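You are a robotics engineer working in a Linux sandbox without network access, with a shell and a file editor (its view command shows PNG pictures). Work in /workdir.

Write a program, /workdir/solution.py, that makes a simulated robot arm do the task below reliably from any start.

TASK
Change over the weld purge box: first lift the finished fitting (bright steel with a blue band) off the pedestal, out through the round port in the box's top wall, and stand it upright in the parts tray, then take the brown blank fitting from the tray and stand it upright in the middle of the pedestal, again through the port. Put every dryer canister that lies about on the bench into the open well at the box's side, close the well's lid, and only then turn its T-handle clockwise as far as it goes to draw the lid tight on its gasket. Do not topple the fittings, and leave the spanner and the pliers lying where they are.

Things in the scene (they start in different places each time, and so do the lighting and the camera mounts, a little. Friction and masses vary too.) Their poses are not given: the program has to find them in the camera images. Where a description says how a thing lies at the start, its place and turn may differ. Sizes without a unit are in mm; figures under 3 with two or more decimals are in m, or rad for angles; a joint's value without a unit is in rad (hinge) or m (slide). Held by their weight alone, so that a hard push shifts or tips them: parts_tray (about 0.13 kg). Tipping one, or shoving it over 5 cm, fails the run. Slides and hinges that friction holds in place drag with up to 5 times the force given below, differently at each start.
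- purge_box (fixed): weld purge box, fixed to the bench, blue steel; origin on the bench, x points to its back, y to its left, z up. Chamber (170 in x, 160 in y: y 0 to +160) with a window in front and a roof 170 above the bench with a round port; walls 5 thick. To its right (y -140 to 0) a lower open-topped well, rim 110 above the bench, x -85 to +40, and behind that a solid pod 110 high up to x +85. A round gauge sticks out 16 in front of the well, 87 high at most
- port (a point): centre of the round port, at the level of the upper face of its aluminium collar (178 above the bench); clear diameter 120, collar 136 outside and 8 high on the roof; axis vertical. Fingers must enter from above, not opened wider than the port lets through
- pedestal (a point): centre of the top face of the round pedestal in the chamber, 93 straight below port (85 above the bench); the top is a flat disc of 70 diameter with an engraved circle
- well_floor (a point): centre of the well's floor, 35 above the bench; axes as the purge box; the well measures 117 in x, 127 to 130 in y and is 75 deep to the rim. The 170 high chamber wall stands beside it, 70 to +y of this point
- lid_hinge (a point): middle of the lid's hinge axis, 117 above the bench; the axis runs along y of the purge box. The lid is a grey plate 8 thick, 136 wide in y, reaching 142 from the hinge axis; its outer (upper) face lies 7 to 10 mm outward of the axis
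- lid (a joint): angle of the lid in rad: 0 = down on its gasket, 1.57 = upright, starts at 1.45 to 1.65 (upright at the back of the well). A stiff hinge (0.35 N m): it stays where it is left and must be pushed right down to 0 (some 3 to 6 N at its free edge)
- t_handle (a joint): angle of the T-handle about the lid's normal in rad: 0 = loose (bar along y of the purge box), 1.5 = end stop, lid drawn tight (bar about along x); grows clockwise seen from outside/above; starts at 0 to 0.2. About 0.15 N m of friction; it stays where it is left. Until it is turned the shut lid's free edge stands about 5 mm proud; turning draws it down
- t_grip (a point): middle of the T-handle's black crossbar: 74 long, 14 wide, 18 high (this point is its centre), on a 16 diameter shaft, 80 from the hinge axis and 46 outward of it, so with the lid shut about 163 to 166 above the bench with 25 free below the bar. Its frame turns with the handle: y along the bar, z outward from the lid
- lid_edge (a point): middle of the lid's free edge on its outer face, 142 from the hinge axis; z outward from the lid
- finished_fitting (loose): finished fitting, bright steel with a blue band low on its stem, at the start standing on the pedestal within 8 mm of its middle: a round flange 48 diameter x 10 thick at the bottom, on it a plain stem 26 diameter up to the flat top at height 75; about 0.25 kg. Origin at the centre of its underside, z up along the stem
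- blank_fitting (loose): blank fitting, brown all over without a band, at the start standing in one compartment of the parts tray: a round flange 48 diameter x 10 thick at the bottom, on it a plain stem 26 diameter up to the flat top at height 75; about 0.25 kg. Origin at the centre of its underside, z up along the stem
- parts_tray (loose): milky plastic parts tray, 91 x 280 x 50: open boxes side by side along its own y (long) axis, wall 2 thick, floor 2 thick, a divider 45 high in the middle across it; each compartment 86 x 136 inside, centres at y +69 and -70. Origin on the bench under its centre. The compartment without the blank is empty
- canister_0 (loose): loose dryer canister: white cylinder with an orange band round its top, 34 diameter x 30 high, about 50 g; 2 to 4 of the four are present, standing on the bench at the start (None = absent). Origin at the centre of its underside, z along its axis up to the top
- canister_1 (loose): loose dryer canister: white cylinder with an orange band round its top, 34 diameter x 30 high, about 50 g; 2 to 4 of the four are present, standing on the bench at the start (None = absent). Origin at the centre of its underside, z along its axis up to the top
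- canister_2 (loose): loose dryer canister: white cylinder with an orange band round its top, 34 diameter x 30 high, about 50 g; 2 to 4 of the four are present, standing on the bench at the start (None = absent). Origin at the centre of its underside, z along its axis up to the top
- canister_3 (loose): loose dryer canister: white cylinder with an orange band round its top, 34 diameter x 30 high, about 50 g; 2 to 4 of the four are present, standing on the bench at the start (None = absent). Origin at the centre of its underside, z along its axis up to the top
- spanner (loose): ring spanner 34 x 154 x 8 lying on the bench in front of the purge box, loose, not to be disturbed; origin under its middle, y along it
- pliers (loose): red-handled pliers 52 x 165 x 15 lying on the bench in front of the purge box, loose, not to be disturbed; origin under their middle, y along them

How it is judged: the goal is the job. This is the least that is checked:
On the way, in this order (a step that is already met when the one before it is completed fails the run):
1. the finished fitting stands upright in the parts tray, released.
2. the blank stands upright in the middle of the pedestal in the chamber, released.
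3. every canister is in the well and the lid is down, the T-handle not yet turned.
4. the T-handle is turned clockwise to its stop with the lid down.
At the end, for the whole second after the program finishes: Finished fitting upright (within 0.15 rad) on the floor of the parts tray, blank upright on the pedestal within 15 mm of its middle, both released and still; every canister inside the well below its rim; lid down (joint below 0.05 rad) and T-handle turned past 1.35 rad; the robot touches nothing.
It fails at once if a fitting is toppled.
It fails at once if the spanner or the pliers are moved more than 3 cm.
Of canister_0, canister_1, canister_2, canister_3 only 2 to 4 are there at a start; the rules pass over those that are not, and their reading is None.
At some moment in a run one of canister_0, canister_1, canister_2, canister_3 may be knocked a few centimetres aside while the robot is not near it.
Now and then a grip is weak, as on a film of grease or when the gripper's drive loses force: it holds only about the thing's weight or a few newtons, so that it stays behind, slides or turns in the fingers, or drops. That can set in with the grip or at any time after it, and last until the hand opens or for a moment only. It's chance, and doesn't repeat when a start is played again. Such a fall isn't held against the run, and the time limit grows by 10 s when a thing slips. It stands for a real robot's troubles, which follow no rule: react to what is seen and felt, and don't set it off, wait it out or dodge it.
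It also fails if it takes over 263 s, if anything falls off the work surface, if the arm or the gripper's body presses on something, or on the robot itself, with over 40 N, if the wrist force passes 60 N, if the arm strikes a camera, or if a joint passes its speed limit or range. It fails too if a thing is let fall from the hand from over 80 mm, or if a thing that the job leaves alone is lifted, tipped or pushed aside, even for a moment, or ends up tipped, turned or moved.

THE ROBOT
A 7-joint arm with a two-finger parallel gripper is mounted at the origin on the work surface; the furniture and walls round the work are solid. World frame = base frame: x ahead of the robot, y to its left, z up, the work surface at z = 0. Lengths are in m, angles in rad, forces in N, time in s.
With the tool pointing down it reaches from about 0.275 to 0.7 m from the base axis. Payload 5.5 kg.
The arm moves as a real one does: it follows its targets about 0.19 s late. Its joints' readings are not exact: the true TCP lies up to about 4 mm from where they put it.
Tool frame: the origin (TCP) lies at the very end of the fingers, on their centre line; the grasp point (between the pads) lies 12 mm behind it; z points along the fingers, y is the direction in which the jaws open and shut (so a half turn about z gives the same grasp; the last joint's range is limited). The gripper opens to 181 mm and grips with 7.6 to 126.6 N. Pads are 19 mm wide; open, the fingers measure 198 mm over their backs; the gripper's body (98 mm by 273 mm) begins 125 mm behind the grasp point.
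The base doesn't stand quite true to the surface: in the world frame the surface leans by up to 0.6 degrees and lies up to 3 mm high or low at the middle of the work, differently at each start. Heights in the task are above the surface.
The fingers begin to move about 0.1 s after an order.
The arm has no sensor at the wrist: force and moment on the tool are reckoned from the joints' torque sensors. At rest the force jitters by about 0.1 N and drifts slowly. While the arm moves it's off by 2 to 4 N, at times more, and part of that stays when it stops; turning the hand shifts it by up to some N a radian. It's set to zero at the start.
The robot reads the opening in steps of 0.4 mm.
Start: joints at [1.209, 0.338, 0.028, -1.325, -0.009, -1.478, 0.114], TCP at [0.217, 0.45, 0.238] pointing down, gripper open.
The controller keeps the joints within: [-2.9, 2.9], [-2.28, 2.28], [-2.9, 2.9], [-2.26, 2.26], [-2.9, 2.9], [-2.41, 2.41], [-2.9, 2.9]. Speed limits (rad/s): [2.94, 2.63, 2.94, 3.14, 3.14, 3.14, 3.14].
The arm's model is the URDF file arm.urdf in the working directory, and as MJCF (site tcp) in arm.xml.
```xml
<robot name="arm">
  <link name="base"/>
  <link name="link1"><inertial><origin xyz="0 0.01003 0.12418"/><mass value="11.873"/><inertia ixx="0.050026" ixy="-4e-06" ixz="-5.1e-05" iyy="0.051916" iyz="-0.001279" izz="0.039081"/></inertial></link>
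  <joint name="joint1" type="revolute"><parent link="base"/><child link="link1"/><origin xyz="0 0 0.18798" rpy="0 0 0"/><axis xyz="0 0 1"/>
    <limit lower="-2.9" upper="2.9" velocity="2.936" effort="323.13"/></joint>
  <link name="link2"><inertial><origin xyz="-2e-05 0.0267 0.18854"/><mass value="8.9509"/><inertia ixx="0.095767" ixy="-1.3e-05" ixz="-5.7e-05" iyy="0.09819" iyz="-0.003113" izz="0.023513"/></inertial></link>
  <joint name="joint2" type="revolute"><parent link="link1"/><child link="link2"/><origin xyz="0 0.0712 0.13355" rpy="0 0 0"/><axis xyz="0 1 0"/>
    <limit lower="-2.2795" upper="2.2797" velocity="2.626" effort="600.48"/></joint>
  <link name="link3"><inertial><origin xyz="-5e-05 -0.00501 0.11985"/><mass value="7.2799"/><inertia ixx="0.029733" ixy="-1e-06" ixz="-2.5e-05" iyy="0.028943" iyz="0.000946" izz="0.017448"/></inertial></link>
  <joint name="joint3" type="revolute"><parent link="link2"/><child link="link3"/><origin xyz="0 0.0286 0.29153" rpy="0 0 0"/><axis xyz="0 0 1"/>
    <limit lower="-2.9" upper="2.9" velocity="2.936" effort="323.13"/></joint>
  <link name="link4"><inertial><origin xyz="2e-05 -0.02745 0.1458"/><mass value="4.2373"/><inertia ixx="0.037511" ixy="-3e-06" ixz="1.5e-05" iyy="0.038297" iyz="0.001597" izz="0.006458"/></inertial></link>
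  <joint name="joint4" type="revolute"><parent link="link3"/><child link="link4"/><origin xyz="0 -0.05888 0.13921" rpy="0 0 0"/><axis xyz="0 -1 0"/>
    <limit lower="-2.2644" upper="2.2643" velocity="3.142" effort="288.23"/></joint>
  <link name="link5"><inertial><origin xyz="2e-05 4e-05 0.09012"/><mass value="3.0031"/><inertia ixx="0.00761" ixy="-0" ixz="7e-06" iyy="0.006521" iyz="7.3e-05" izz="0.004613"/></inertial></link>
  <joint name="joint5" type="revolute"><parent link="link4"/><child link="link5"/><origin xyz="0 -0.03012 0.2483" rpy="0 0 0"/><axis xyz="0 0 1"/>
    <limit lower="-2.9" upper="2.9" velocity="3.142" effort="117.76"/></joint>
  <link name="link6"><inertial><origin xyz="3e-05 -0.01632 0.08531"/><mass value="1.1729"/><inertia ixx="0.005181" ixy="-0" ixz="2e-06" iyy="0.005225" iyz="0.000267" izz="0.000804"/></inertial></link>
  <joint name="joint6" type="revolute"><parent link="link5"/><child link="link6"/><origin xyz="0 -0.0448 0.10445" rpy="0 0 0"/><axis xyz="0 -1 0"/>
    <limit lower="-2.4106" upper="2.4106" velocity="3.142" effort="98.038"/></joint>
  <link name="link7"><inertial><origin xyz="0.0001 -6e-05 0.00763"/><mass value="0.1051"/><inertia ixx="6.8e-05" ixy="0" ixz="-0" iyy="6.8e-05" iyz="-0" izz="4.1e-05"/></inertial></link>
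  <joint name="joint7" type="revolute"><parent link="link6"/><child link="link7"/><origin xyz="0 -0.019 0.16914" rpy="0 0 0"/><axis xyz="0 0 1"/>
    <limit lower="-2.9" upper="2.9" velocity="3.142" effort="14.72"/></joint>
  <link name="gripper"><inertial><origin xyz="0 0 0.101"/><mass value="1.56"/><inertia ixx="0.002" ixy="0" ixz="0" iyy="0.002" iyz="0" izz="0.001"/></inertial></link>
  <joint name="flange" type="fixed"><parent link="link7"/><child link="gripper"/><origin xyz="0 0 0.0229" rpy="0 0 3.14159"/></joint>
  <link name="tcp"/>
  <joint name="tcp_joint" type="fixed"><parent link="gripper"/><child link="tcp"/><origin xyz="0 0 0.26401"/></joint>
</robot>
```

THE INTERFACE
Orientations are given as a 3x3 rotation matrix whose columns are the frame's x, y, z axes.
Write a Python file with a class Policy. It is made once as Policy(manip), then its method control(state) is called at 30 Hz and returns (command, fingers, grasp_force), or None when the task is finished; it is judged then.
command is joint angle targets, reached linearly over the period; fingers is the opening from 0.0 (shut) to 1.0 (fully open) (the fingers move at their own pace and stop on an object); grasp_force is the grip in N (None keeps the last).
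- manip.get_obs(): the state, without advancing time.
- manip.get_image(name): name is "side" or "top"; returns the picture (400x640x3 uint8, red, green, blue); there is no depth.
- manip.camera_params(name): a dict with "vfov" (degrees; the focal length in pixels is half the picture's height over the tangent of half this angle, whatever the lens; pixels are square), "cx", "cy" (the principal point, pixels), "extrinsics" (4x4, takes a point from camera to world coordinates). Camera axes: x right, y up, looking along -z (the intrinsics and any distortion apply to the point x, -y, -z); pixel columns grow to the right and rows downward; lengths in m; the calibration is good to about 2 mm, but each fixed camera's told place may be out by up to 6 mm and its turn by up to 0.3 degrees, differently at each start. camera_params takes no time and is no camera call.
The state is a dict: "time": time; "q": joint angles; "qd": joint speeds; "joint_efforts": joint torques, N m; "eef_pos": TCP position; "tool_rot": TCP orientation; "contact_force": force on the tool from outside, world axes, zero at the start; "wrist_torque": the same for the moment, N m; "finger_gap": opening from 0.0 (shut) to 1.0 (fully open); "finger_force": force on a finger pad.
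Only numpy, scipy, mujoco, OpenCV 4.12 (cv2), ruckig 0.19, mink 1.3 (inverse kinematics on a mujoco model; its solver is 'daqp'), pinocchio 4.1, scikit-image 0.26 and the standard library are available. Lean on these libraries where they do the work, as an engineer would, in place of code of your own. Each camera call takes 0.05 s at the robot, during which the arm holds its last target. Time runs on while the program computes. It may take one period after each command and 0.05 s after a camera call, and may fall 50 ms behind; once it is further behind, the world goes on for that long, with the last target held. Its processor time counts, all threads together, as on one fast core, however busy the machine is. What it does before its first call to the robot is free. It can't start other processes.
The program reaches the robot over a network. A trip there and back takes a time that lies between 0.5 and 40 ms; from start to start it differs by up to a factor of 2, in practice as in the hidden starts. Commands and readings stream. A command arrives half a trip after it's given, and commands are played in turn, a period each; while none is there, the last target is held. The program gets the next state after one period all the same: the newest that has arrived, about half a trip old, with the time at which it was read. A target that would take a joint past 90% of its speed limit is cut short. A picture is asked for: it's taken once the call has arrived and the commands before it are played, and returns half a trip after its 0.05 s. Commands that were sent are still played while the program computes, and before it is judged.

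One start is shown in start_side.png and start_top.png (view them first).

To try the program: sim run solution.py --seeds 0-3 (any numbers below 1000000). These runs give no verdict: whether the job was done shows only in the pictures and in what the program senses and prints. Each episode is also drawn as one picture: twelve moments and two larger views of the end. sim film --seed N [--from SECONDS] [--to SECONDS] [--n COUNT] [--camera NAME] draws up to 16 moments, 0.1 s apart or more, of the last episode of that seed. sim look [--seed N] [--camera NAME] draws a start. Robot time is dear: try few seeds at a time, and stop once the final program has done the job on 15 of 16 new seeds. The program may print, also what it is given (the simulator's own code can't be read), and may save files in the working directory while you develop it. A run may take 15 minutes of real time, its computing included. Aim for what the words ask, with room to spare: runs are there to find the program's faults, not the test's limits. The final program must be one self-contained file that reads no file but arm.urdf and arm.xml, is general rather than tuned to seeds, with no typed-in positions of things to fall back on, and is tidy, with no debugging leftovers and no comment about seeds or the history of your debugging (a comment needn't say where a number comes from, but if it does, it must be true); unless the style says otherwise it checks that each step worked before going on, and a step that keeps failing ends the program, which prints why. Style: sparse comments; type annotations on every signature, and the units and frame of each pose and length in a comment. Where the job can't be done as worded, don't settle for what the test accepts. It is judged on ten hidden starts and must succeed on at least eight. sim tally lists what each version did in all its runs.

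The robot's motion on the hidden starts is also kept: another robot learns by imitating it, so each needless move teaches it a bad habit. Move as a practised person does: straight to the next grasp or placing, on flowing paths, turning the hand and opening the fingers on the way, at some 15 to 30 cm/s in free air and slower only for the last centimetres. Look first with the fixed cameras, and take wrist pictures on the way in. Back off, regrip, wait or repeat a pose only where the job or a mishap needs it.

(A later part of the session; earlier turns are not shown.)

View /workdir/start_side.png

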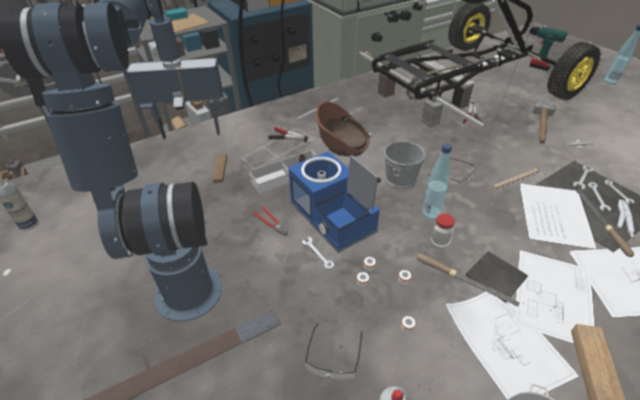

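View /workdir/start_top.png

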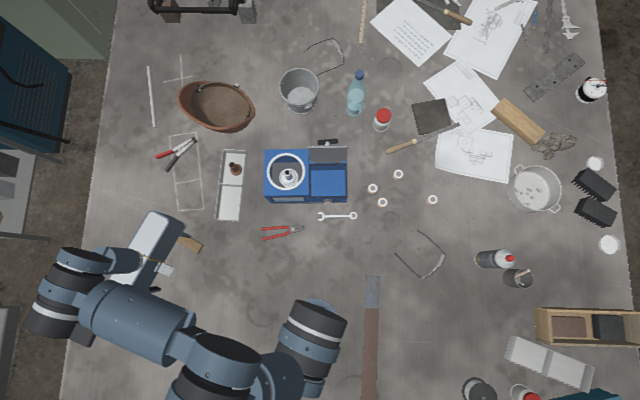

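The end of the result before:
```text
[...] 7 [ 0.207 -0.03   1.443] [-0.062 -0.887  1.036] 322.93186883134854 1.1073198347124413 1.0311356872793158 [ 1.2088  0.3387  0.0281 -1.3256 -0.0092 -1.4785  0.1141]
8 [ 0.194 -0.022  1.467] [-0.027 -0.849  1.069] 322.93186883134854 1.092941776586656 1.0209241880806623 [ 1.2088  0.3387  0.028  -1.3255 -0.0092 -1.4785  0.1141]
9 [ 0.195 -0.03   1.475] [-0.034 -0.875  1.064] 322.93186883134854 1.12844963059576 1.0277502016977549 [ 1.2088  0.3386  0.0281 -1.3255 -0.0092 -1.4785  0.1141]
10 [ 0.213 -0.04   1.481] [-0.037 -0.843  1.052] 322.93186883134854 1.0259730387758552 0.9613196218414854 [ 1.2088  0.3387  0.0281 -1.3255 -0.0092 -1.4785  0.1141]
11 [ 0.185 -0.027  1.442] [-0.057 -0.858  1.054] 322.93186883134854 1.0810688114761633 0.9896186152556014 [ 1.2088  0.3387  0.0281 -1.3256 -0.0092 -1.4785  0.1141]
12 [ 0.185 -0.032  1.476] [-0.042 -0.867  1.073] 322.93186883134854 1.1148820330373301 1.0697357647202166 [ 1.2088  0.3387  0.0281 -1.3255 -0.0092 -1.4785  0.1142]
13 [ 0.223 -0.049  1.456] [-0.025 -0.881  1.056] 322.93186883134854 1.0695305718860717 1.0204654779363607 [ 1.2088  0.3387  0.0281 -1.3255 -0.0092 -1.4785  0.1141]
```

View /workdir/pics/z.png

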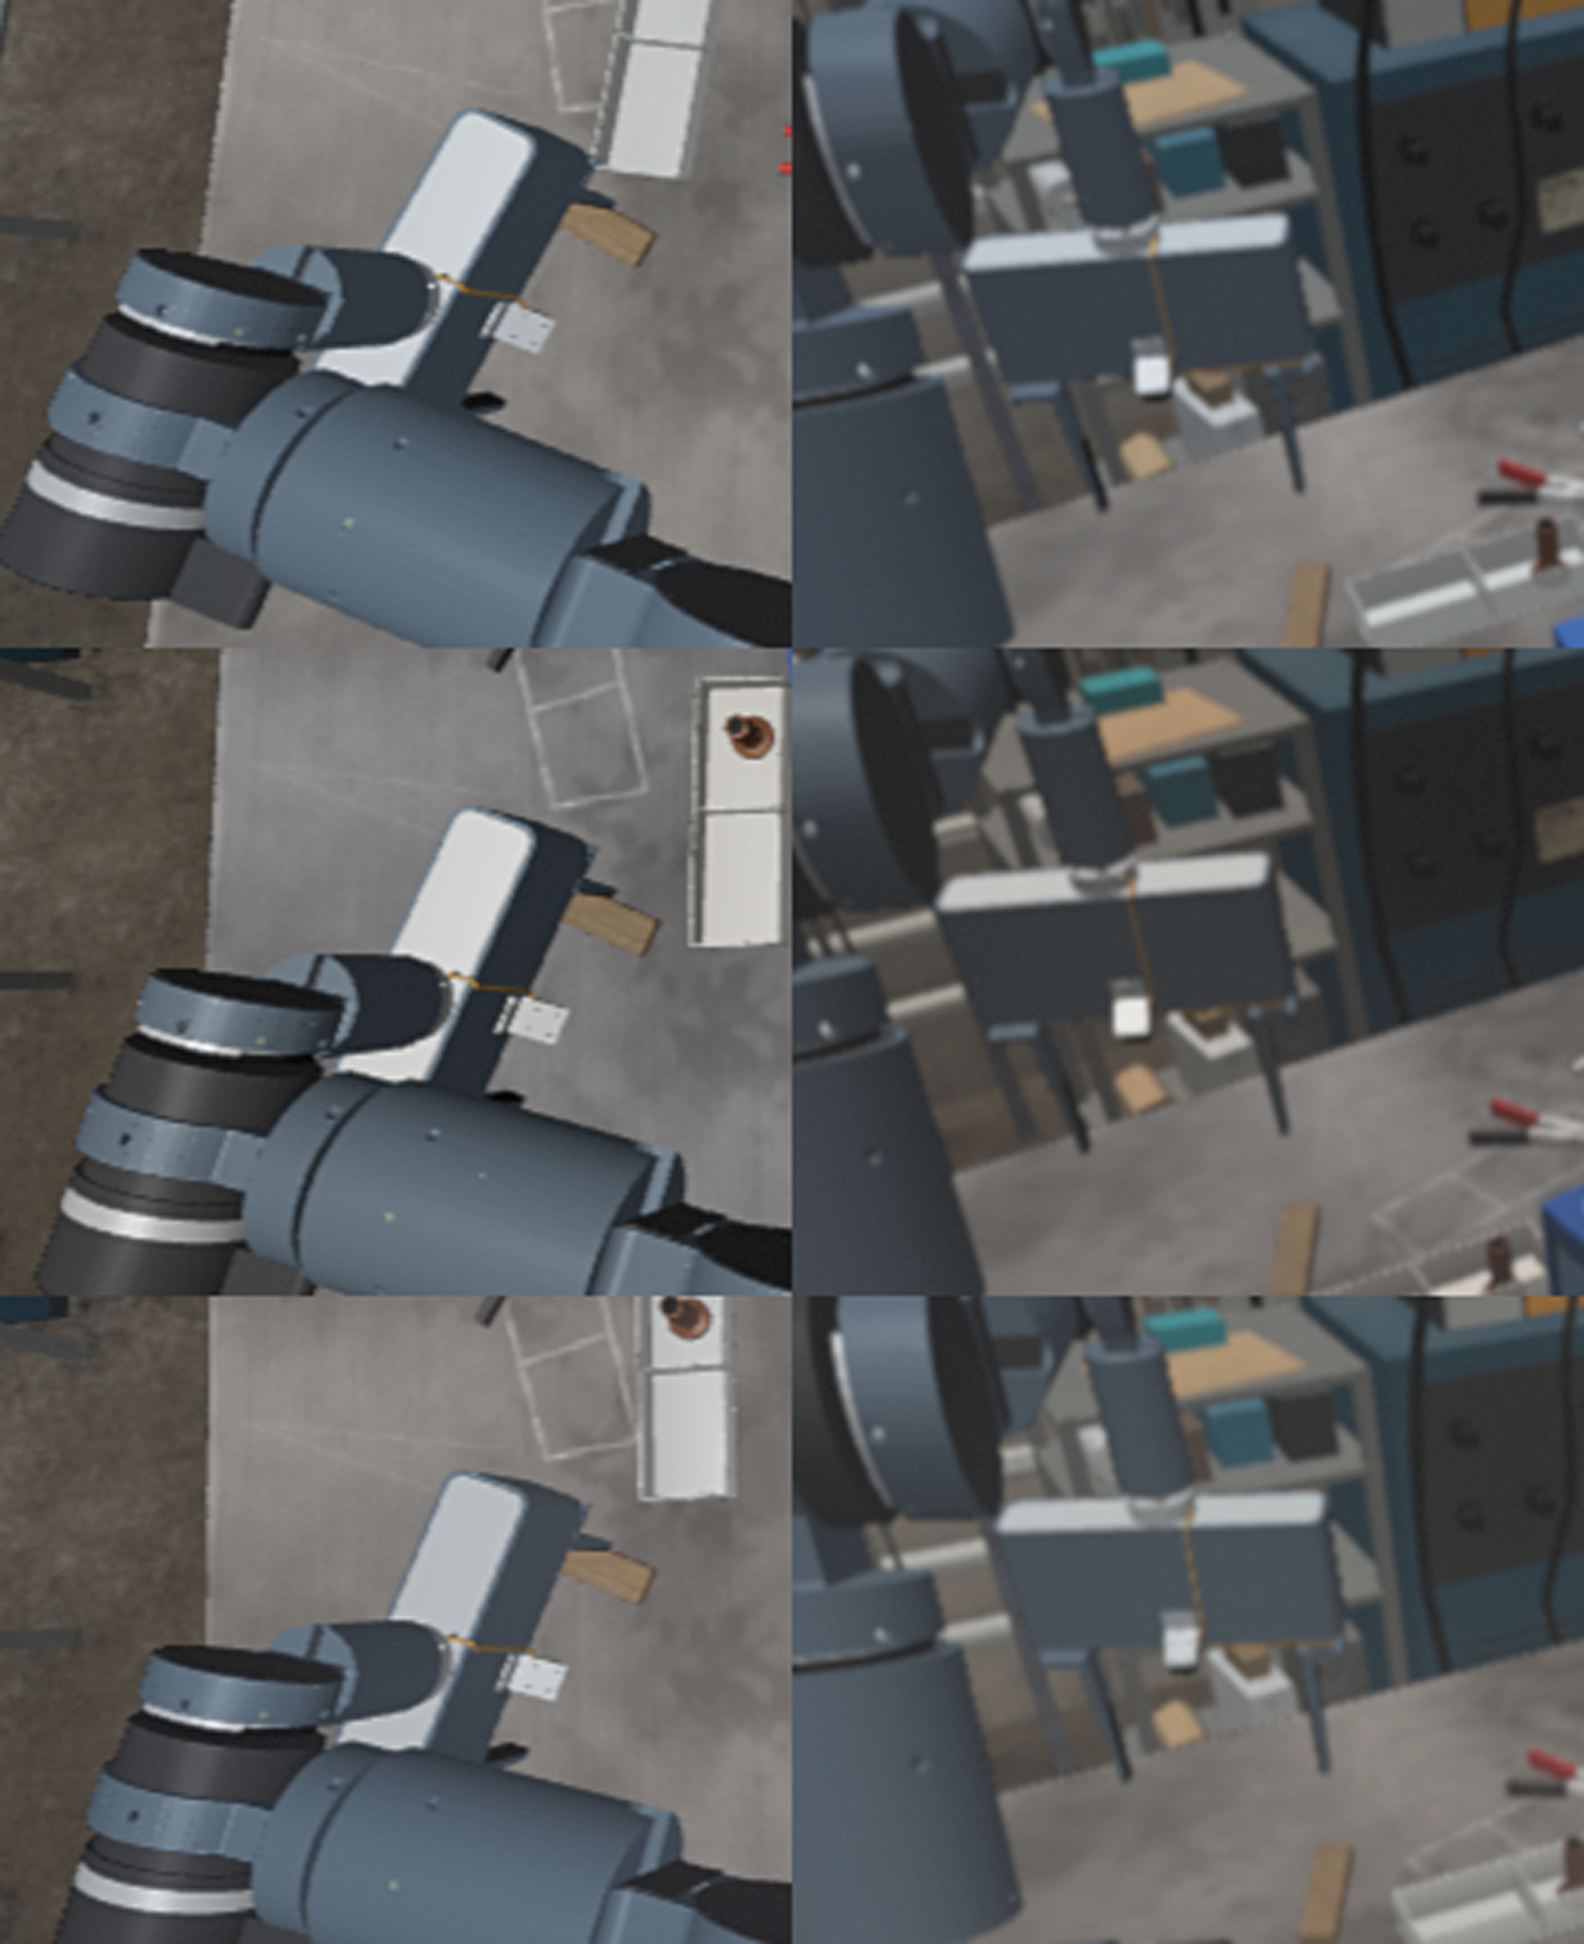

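```bash
cd /workdir; cat > dev/calib.py <<'E'
import numpy as np, pickle, mujoco, mink
from scipy.spatial.transform import Rotation as Ro, Slerp
def down(yaw,lean=0): return Ro.from_euler('ZYX',[yaw,-lean,np.pi]).as_matrix()
class Policy:
    def __init__(s,m):
        s.m=m; s.model=mujoco.MjModel.from_xml_path('arm.xml'); s.cfg=mink.Configuration(s.model)
        s.task=mink.FrameTask('tcp','site',1.0,0.5); s.post=mink.PostureTask(s.model,cost=np.array([0,0,1e-2,0,0,0,0]),gain=0.05)
        s.post.set_target(np.zeros(7)); s.gen=None; s.log=[]; s.shots=[]; s.f=1.0
    def ik(s,p,R):
        s.task.set_target(mink.SE3.from_rotation_and_translation(mink.SO3.from_matrix(R),p))
        for _ in range(3): s.cfg.integrate_inplace(mink.solve_ik(s.cfg,[s.task,s.post],1.0,'daqp',1e-8),1.0)
        s.p,s.R=p,R
    def go(s,p,R):
        p=np.array(p);p0=s.p; sl=Slerp([0,1],Ro.from_matrix([s.R,R])); n=int(30*max(np.linalg.norm(p-p0)/0.25,Ro.from_matrix(s.R.T@R).magnitude()/1.0,0.6))
        for i in range(1,n+1):
            u=i/n;u=u*u*(3-2*u); s.ik(p0+u*(p-p0),sl(u).as_matrix()); yield
        for i in range(20): yield
    def shot(s): s.shots.append((s.st,s.m.get_image('top'),s.m.get_image('side')))
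    def run(s):
        s.cfg.update(s.st['q']); s.p,s.R=s.st['eef_pos'],s.st['tool_rot']; s.shot()
        for p,y,f in [((.45,.33,.1),0,.3),((.5,.12,.21),0,.3),((.45,.12,.3),1.57,0),((.45,-.05,.3),-.8,.5),((.45,-.3,.3),0,.5),((.45,-.33,.1),0,.3),((.45,-.33,.1),-1.57,.3),((.22,-.45,.45),1.0,.3),((.22,-.45,.45),-.57,0),((.22,-.45,.45),-2.14,0)]:
            s.f=f; yield from s.go(p,down(y)); s.shot()
        pickle.dump(dict(log=s.log,shots=s.shots,cams={n:s.m.camera_params(n) for n in('top','side')}),open('data/calib.pkl','wb'))
    def control(s,st):
        s.st=st
        if s.gen is None: s.gen=s.run()
        try: next(s.gen)
        except StopIteration: return None
        s.log.append((st,s.p.copy(),s.cfg.q.copy(),s.f))
        return s.cfg.q.copy(),s.f,30.
E
sim run dev/calib.py --seeds 3; python3 - <<'E'
import pickle,cv2,numpy as np
d=pickle.load(open('data/calib.pkl','rb'))
for k,n in ((1,'top'),(2,'side')):
  ims=[s[k][:,:,::-1] for s in d['shots'][1:]]+[np.zeros((400,640,3),np.uint8)]*2
  cv2.imwrite(f'pics/m_{n}.png',np.vstack([np.hstack(ims[i*3:i*3+3]) for i in range(4)]))
np.set_printoptions(precision=4,suppress=True,linewidth=200)
for st,p,q,f in d['log'][:135:2]: print('%.3f'%st['time'],p,st['eef_pos'],st['contact_force'].round(1),f,round(st['finger_gap']*181,1),round(st['finger_force'],1))
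for s in d['shots']: print(s[0]['q'],s[0]['eef_pos'],s[0]['contact_force'].round(1),s[0]['finger_gap']*181,s[0]['finger_force'])
E
```

View /workdir/pics/m_top.png

View /workdir/pics/m_side.png

```text
seed 3: stopped at 2.68 s: the force at the wrist passed 60 N (2.68 s)
  peaks (forces smoothed over 0.04 s; joint_speed as a share of its limit): {'wrist_N': 64.94, 'joint_speed': 0.24}
seed 3 drawn, picture: /workdir/pics/film_15_3.png
1 run
Traceback (most recent call last):
  File "<stdin>", line 2, in <module>
FileNotFoundError: [Errno 2] No such file or directory: 'data/calib.pkl'
```

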